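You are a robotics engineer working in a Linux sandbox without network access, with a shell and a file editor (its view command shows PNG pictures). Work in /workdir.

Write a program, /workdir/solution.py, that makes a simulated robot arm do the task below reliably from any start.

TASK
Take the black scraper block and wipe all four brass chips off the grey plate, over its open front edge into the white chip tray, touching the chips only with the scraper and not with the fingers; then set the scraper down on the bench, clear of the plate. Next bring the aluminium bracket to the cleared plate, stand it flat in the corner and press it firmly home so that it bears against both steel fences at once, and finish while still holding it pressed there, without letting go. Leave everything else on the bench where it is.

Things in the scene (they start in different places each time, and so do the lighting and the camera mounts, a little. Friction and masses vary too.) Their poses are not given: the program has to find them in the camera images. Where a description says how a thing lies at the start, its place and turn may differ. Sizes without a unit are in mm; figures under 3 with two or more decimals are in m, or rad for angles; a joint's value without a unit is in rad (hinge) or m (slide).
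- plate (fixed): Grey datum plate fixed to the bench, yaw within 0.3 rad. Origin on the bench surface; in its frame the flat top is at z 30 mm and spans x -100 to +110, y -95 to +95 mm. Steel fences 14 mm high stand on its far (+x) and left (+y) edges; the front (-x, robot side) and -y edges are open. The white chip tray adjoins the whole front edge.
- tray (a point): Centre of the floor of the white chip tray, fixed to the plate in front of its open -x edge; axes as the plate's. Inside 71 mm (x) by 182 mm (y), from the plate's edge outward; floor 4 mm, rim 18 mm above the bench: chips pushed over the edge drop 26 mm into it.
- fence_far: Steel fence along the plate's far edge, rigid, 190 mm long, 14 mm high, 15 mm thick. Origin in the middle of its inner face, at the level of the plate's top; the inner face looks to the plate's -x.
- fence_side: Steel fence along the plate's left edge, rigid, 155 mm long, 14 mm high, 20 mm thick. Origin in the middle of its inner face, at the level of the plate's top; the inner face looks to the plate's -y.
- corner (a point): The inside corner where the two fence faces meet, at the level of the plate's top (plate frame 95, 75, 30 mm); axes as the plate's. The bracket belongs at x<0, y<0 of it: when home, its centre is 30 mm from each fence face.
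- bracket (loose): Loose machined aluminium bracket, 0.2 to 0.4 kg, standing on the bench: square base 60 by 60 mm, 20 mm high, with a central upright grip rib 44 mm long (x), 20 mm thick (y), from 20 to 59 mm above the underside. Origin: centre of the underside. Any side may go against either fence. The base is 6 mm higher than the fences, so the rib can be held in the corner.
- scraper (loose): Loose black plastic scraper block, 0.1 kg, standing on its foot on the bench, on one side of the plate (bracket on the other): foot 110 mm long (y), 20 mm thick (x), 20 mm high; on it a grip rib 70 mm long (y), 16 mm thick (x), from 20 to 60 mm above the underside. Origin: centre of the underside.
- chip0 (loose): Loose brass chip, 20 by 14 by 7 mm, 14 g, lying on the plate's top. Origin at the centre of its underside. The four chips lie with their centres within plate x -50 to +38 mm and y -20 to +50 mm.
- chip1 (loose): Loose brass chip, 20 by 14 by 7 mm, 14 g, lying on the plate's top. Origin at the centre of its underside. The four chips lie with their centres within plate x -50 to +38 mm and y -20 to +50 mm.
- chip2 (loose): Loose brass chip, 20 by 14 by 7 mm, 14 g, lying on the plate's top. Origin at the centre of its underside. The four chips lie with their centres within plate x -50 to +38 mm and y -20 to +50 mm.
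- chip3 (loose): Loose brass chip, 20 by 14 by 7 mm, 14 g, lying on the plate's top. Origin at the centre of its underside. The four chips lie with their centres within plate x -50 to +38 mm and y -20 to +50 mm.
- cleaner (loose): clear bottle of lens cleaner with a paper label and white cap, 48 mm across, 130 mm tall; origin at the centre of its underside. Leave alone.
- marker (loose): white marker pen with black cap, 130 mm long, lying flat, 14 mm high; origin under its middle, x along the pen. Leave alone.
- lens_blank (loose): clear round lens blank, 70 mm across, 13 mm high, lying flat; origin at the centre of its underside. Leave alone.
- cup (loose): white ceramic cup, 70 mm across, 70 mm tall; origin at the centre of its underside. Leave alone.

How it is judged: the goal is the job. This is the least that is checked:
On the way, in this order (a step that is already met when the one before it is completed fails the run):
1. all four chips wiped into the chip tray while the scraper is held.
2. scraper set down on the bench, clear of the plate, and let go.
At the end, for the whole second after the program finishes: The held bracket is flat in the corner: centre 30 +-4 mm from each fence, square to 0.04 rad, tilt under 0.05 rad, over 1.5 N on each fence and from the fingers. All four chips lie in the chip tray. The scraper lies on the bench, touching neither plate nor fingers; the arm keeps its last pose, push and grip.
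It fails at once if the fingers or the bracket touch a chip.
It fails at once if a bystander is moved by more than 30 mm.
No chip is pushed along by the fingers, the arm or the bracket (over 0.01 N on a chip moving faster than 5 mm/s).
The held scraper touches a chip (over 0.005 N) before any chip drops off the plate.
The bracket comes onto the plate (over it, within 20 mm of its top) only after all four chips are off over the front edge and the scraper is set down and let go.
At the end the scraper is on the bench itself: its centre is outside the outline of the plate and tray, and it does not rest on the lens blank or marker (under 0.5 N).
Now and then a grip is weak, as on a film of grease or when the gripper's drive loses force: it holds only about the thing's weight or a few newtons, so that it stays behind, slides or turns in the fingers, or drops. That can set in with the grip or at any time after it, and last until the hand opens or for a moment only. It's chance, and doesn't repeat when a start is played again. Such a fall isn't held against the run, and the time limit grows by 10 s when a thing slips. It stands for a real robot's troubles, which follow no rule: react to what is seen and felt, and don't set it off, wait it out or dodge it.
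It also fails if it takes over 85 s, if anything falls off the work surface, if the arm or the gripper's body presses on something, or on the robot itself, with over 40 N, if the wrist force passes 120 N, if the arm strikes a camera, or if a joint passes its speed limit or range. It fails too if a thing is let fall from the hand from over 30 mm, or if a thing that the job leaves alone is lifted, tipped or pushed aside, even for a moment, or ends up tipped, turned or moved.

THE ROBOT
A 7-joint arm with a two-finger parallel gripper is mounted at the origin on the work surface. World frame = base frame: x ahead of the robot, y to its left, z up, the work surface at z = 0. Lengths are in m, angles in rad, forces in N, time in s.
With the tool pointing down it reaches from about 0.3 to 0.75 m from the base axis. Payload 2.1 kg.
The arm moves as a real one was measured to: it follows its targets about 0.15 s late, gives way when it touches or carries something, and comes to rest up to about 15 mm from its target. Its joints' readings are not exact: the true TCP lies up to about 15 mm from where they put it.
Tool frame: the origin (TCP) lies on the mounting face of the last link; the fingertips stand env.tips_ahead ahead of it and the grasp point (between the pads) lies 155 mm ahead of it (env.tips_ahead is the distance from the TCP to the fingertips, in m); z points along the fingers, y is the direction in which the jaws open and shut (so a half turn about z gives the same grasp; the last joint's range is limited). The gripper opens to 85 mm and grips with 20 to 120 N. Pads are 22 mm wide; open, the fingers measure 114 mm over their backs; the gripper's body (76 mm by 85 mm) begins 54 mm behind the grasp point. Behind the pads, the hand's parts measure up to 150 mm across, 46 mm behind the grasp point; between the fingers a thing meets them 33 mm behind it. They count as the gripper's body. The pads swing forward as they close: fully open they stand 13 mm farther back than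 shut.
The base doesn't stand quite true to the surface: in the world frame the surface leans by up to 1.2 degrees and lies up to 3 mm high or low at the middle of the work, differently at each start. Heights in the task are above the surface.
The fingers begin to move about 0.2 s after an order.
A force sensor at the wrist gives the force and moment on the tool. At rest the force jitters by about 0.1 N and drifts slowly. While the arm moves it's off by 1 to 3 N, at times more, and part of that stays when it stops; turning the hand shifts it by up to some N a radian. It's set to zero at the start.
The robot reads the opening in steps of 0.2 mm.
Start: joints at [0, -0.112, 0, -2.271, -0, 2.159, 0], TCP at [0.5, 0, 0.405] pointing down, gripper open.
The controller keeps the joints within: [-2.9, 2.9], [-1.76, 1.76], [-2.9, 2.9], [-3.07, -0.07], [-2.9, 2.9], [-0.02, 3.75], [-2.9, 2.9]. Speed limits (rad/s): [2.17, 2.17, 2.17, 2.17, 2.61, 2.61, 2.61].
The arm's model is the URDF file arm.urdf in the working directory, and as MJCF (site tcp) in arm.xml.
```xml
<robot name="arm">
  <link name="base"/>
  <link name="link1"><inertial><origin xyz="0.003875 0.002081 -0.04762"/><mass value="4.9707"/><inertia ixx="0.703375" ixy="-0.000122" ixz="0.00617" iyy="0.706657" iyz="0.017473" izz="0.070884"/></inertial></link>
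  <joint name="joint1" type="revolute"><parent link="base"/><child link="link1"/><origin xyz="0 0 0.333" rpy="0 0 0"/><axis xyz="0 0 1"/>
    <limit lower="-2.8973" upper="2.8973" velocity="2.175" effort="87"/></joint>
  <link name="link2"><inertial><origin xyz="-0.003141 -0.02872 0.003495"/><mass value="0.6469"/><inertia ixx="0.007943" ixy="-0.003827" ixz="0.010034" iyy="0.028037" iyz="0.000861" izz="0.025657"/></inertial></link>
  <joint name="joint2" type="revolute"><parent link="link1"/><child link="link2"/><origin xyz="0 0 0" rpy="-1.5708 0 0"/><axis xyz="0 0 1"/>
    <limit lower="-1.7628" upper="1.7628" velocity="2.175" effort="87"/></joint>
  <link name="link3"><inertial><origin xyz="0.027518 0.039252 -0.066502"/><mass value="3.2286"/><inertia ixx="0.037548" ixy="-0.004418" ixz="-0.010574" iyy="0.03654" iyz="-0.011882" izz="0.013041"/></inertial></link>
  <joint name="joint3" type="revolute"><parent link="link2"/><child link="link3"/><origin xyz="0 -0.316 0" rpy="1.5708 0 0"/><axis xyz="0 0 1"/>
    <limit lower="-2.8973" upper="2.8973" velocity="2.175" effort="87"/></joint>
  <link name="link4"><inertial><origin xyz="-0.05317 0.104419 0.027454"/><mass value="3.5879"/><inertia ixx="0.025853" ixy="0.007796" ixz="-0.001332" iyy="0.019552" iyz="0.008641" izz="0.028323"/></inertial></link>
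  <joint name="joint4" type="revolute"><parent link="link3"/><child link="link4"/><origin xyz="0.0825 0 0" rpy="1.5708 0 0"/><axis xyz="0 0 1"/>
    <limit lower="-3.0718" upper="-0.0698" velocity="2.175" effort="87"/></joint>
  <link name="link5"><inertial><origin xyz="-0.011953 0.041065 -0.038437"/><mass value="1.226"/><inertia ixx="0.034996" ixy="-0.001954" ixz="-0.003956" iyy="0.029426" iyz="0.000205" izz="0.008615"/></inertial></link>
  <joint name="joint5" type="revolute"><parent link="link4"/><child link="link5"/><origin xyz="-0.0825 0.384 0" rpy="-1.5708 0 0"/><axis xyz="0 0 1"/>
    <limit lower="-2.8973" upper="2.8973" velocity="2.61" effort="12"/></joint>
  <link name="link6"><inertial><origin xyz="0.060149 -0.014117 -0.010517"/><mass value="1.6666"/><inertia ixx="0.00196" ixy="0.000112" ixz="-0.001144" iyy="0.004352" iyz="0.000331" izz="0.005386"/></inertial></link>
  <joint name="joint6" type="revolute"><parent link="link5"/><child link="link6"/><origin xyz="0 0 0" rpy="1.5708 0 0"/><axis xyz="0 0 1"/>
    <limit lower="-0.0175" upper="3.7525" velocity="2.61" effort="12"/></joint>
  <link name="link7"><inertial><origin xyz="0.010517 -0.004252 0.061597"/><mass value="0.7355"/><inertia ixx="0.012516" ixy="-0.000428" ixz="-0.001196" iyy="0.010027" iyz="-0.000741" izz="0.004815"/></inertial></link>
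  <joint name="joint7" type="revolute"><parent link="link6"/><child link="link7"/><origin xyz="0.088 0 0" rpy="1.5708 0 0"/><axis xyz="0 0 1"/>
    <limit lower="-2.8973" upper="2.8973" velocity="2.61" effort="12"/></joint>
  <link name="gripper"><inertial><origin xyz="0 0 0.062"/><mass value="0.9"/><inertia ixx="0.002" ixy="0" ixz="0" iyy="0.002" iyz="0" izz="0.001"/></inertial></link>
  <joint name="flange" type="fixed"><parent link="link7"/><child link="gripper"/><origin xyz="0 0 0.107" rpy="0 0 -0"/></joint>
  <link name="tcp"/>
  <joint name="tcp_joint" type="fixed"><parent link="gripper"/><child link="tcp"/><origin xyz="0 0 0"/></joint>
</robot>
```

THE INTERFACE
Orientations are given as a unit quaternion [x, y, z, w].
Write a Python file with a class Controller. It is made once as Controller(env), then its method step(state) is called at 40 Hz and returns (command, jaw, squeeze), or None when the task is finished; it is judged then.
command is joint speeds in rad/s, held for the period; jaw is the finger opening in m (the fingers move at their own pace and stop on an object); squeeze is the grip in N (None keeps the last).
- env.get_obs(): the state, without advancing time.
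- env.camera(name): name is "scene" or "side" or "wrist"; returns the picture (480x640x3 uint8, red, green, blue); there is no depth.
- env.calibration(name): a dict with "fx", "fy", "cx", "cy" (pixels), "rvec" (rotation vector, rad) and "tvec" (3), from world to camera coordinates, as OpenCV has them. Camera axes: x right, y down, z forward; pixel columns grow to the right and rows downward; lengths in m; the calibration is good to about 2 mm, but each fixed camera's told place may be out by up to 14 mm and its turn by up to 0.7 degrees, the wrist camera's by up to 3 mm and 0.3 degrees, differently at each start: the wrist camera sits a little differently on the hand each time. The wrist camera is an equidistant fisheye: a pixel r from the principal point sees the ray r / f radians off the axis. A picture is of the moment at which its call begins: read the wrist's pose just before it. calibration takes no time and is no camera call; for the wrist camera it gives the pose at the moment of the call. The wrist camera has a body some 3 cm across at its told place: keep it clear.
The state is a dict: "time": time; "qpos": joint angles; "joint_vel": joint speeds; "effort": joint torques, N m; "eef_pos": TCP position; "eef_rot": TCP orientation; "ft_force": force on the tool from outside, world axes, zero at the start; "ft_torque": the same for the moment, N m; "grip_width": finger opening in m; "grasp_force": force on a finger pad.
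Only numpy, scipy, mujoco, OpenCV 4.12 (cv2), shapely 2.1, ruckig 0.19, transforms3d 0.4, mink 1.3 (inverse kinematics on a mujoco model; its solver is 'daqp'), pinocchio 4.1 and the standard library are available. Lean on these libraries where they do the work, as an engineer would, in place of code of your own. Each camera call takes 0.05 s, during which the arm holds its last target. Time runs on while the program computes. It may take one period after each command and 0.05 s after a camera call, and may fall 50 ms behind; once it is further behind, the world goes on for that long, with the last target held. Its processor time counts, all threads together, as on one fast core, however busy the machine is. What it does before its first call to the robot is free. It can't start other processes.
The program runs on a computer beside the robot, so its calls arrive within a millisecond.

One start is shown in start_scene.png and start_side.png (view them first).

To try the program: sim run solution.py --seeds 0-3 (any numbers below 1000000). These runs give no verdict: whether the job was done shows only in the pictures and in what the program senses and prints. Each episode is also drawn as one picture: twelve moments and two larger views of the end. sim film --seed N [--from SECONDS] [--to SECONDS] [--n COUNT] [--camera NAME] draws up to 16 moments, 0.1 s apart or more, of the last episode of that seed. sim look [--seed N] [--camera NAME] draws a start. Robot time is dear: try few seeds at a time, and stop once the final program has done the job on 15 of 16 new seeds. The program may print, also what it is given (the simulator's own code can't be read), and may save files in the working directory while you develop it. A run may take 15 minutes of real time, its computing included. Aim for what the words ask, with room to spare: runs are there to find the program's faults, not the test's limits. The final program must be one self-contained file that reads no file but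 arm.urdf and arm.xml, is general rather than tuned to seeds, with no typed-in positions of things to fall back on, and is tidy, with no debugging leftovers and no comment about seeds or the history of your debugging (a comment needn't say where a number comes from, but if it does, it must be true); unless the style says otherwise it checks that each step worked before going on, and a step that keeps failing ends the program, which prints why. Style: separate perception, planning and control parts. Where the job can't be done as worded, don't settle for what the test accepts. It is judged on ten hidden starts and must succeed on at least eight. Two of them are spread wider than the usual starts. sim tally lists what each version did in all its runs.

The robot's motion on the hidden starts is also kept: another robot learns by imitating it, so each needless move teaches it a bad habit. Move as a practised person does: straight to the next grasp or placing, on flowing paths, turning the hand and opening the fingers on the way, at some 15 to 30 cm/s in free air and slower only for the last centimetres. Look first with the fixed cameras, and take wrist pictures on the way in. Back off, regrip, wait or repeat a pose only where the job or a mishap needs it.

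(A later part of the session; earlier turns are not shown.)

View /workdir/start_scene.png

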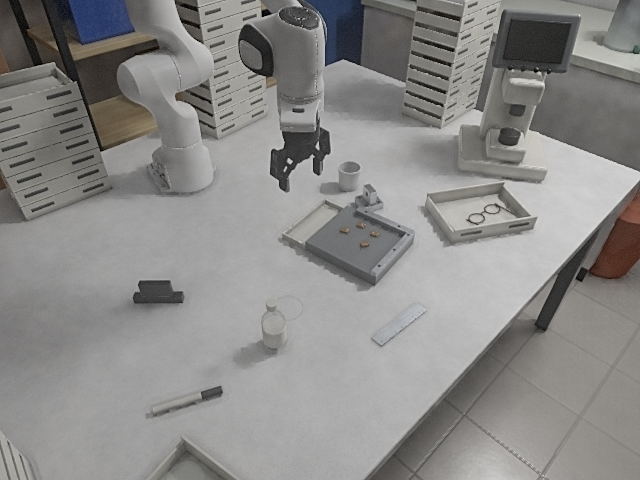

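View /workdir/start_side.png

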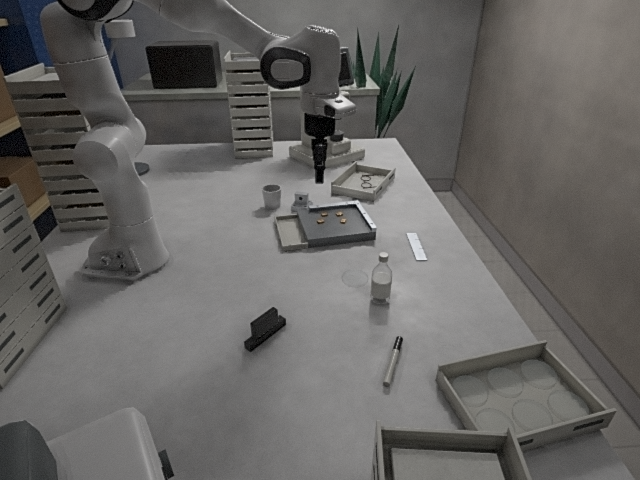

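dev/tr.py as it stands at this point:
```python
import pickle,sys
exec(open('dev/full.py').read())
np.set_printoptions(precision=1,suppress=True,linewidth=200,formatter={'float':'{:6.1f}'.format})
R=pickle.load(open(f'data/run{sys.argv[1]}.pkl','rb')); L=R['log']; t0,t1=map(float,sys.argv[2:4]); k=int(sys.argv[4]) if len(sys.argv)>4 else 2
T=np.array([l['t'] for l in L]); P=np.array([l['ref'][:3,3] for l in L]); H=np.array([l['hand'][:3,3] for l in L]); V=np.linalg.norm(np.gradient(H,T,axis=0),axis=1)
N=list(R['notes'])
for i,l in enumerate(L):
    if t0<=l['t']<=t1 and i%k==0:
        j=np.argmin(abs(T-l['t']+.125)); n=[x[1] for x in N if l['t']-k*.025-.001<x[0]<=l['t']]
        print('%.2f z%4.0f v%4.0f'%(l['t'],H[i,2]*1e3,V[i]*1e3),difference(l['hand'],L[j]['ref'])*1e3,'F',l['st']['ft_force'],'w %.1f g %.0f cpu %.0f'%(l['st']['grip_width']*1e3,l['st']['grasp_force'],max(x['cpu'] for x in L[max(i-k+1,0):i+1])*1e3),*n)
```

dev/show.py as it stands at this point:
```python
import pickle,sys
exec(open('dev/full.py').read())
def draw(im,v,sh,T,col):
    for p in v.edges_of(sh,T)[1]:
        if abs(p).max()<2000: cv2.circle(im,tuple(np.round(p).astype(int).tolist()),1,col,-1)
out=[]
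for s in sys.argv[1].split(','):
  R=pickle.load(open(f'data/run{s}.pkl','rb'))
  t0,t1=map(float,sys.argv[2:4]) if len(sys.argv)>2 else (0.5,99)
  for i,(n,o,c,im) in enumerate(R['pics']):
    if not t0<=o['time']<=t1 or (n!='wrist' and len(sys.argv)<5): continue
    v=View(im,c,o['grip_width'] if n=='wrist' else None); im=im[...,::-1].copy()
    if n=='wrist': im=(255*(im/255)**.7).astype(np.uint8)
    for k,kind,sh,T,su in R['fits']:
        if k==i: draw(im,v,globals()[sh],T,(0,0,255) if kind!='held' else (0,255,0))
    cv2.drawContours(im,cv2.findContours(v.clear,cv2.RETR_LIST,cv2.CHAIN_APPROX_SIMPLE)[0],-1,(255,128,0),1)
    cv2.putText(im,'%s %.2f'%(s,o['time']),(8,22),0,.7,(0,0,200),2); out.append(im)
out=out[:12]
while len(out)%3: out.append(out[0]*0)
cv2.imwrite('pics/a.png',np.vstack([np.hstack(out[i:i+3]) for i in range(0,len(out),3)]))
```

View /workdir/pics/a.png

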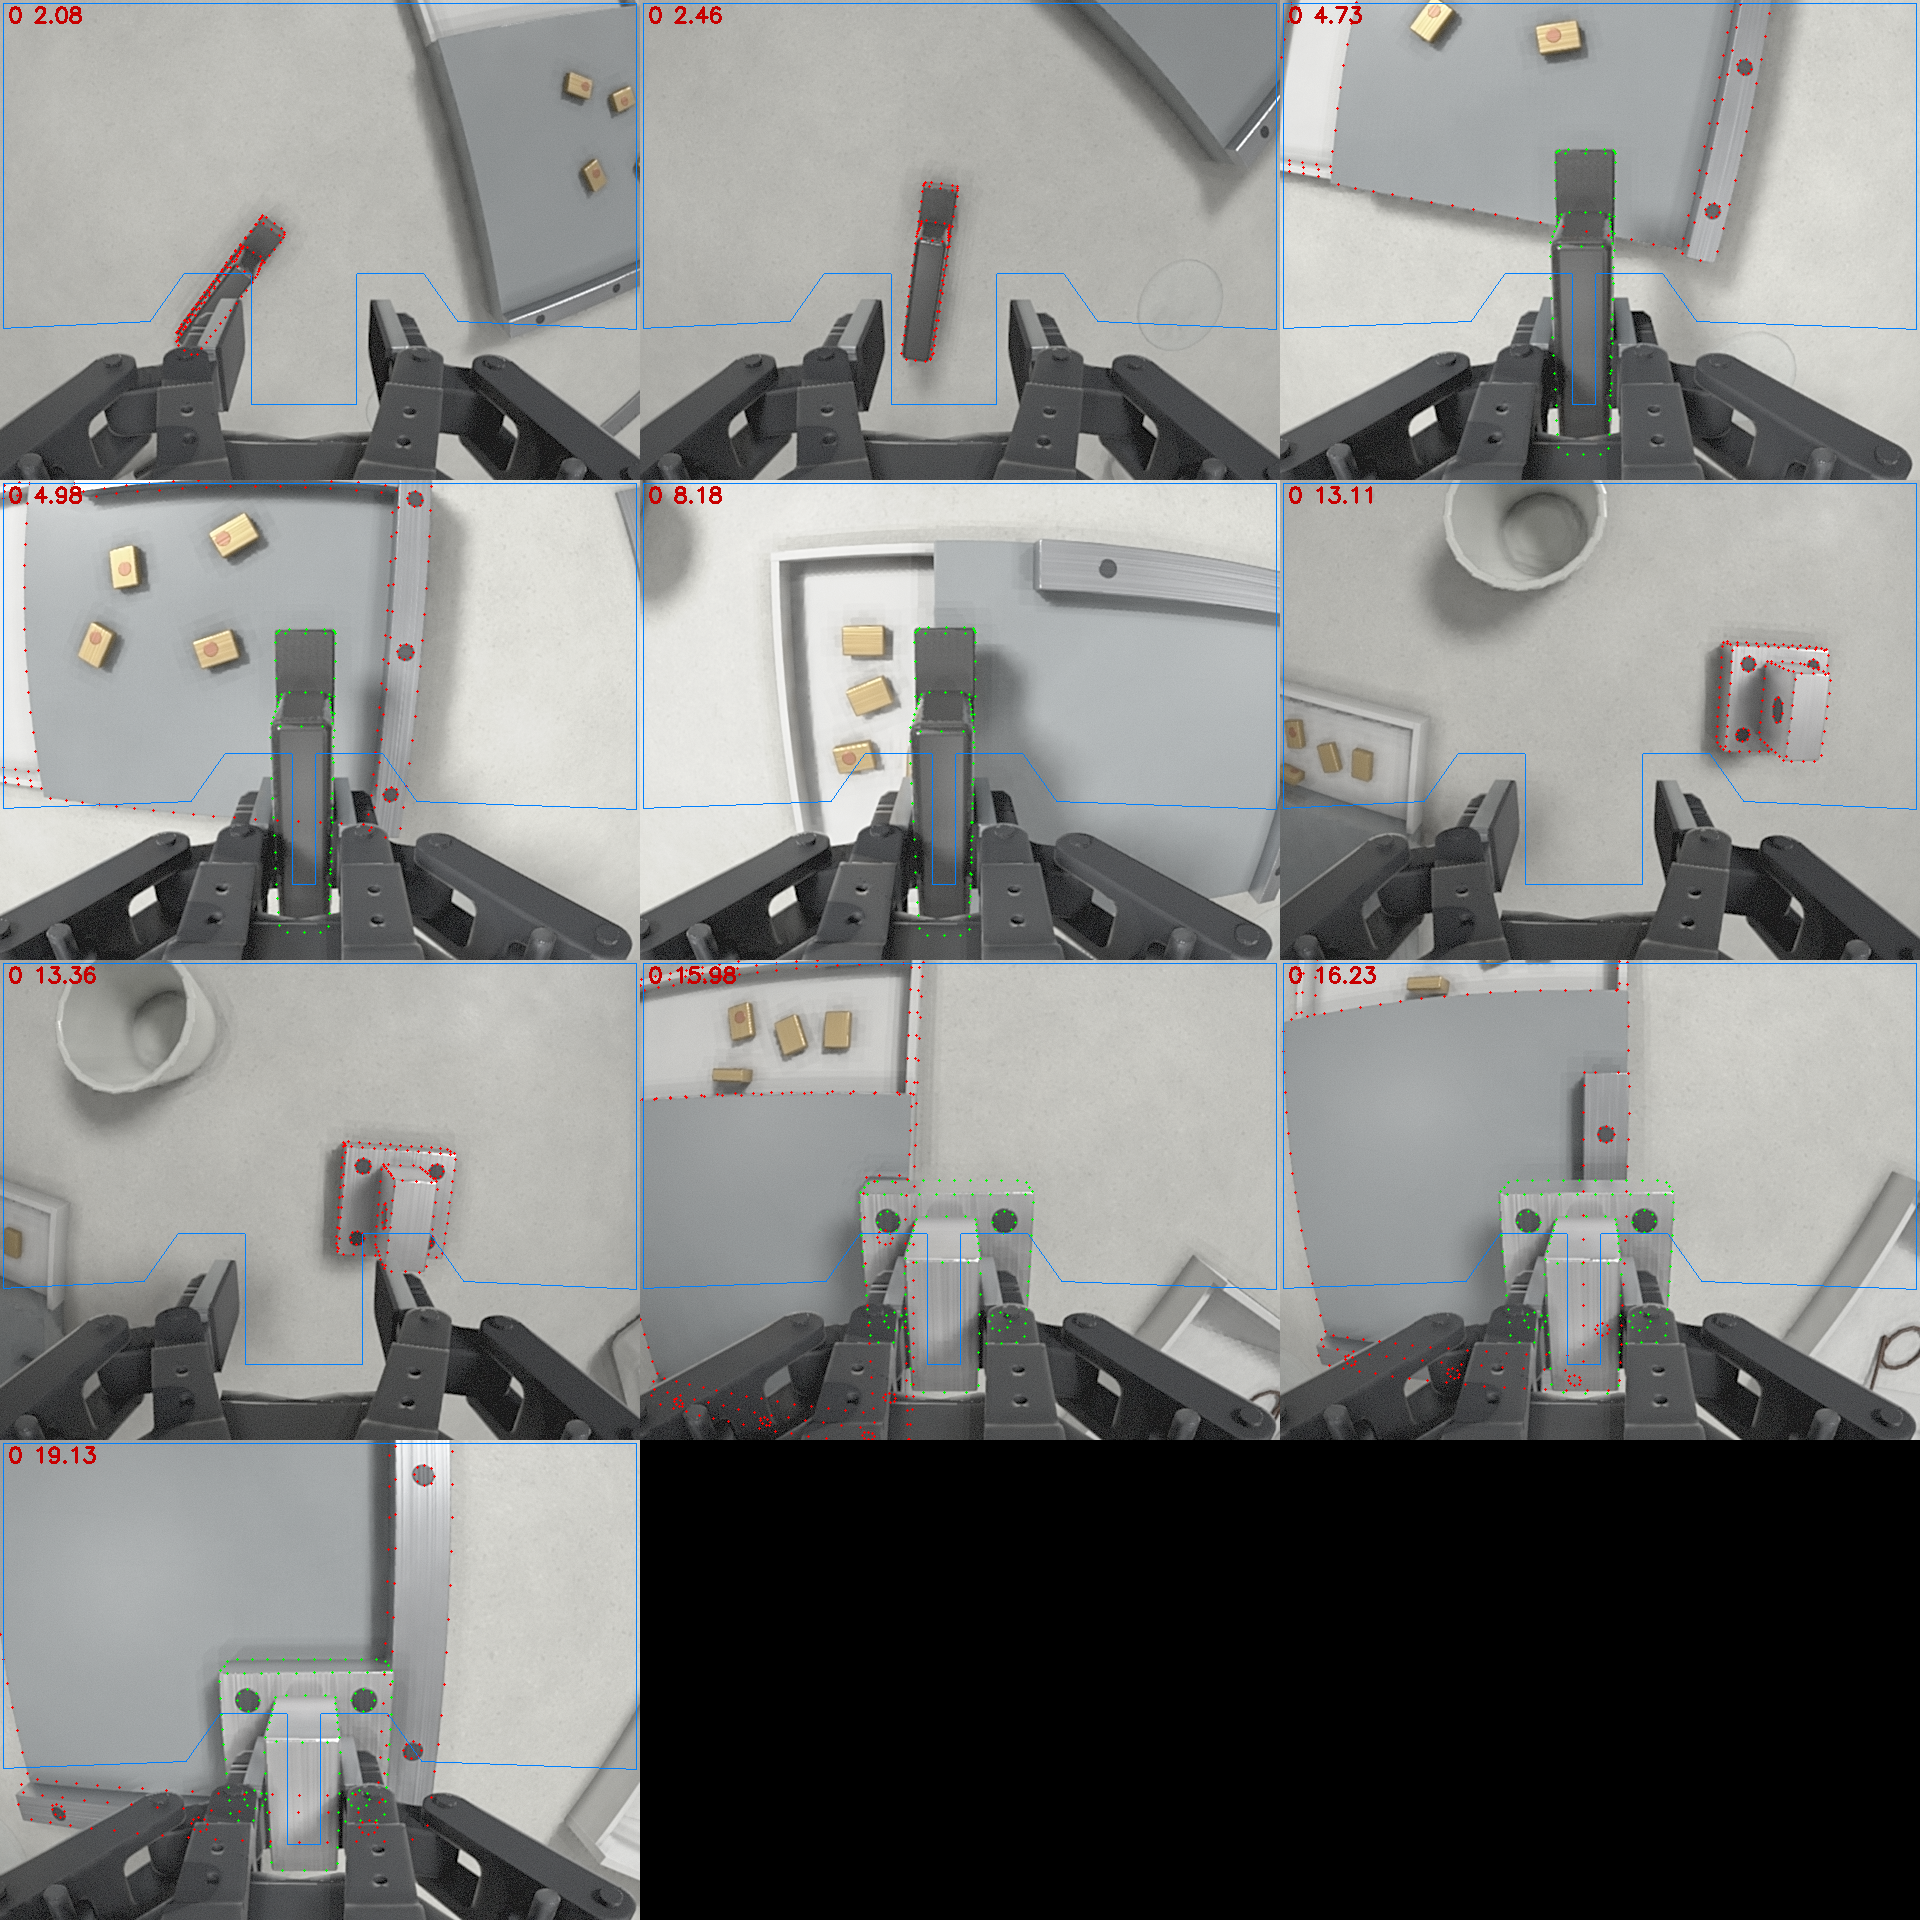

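```bash
cd /workdir; cat > dev/grip.py <<'E'
import pickle,sys
for s in sys.argv[1].split(','):
    R=pickle.load(open(f'data/run{s}.pkl','rb')); last=-99; o=[]
    for l in R['log']:
        g=l['st']['grasp_force']
        if abs(g-last)>6: o.append('%.2f:%.0f/%.1f'%(l['t'],g,l['st']['grip_width']*1e3)); last=g
    print(s,' '.join(o))
E
python dev/grip.py 0,1; python dev/tr.py 1 5.8 7.2 3;  python dev/tr.py 1 11 11.6 3; python dev/show.py 1 2 12
```

View /workdir/pics/a.png

```text
0 1.21:0/85.5 3.48:11/15.7 3.51:78/15.1 3.73:47/15.4 3.76:35/15.6 3.83:29/15.7 10.56:0/18.2 14.43:21/19.9 14.46:80/19.2
1 1.34:0/85.5 3.87:53/16.4 3.89:81/15.1 11.72:15/17.5 11.74:0/20.9 16.02:15/19.9 16.04:79/19.2
5.89 z 115 v 291 [  -0.5   -2.5    1.4   -1.0   -9.0   -0.3] F [  -0.4    6.2   -1.3] w 15.1 g 81 cpu 38
5.97 z 109 v 208 [  -1.8   -5.3    2.9    3.4   -4.9    1.9] F [  -1.9    6.4   -1.5] w 15.1 g 81 cpu 2
6.04 z 103 v 148 [  -2.2   -0.7    0.9    4.9    0.3    0.0] F [   0.2    6.1    0.6] w 15.1 g 81 cpu 0
6.12 z  94 v 117 [  -2.8   -0.1    1.0    3.5    5.6   -1.2] F [   0.3    7.7   -0.9] w 15.1 g 81 cpu 2
6.19 z  87 v  89 [  -2.3    0.8    0.8    1.2    5.8   -0.8] F [   0.0    6.5   -1.5] w 15.1 g 81 cpu 2
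6.27 z  81 v  61 [  -1.7    1.3    0.1   -0.3    4.6   -0.0] F [   0.0    5.7   -0.6] w 15.1 g 81 cpu 2
6.34 z  77 v  49 [  -1.1    1.3   -0.8   -0.7    3.3    0.6] F [  -0.6    5.6   -1.4] w 15.1 g 81 cpu 3
6.42 z  74 v  35 [  -0.7    1.0   -1.2   -0.7    2.1    0.4] F [  -0.0    5.7   -1.0] w 15.1 g 81 cpu 3
6.49 z  73 v   9 [  -0.4    0.6   -1.2   -0.5    1.3   -0.1] F [  -0.4    4.9   -0.1] w 15.1 g 81 cpu 2 touch
6.57 z  73 v   2 [  -0.3    0.6   -0.7   -0.4    0.9   -0.1] F [   0.2    5.6   -0.9] w 15.1 g 81 cpu 1 touch
6.64 z  73 v   3 [  -0.3    0.6   -0.8   -0.3    1.0   -0.1] F [   0.1    5.4   -0.5] w 15.1 g 81 cpu 0
6.72 z  72 v   2 [  -0.3    0.5   -1.0   -0.5    1.3   -0.2] F [   0.2    4.9    1.9] w 15.1 g 81 cpu 0
6.79 z  72 v   1 [  -0.3    0.6   -1.0   -0.5    1.3   -0.1] F [   0.4    5.1    1.9] w 15.1 g 81 cpu 3 stroke
6.87 z  72 v   1 [  -0.3    0.5   -1.0   -0.5    1.3   -0.2] F [   0.3    5.2    2.0] w 15.1 g 81 cpu 2 stroke
6.94 z  72 v   4 [  -0.2    0.5   -1.1   -0.5    1.4   -0.2] F [   0.6    5.5    2.4] w 15.1 g 81 cpu 2
7.02 z  72 v  15 [   1.3    0.9   -1.3   -0.3    0.6   -0.4] F [   2.1    5.9    4.4] w 15.1 g 81 cpu 0
7.09 z  72 v  64 [   3.8    1.7   -1.3    0.8   -3.1   -0.4] F [   2.2    6.3    5.0] w 15.1 g 81 cpu 7
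7.17 z  72 v 102 [   5.6    2.3   -1.3    1.5   -5.6   -0.6] F [   1.2    7.0    5.0] w 15.1 g 81 cpu 0
11.02 z  45 v  38 [  -1.0    0.9   -0.9    6.1    0.2   -0.5] F [   0.6    4.2   -0.8] w 15.1 g 81 cpu 2
11.09 z  43 v  22 [  -0.7    0.6   -0.5    4.7   -0.6    0.8] F [  -0.4    5.2    3.5] w 15.1 g 81 cpu 2
11.17 z  43 v   7 [   0.2    0.2    1.5    2.4   -2.2    2.0] F [   1.1    4.1   -0.7] w 15.1 g 81 cpu 2
11.24 z  43 v   5 [   0.3    0.1    2.1    1.9   -2.0    2.6] F [   0.9    4.6   -0.6] w 15.1 g 81 cpu 2 touch
11.32 z  42 v   2 [   0.1    0.2    1.7    1.3   -1.1    2.9] F [   0.9    4.7    1.5] w 15.1 g 81 cpu 2
11.39 z  42 v   3 [   0.1    0.3    1.5    0.5   -0.5    3.0] F [   1.3    4.6    3.4] w 15.1 g 81 cpu 0
11.47 z  42 v   0 [   0.1    0.4    1.5    0.1   -0.2    2.9] F [   1.5    4.5    3.8] w 15.1 g 81 cpu 1
11.54 z  42 v   1 [   0.1    0.4    1.5    0.1   -0.2    2.9] F [   1.2    4.6    3.9] w 15.1 g 81 cpu 2 open
```

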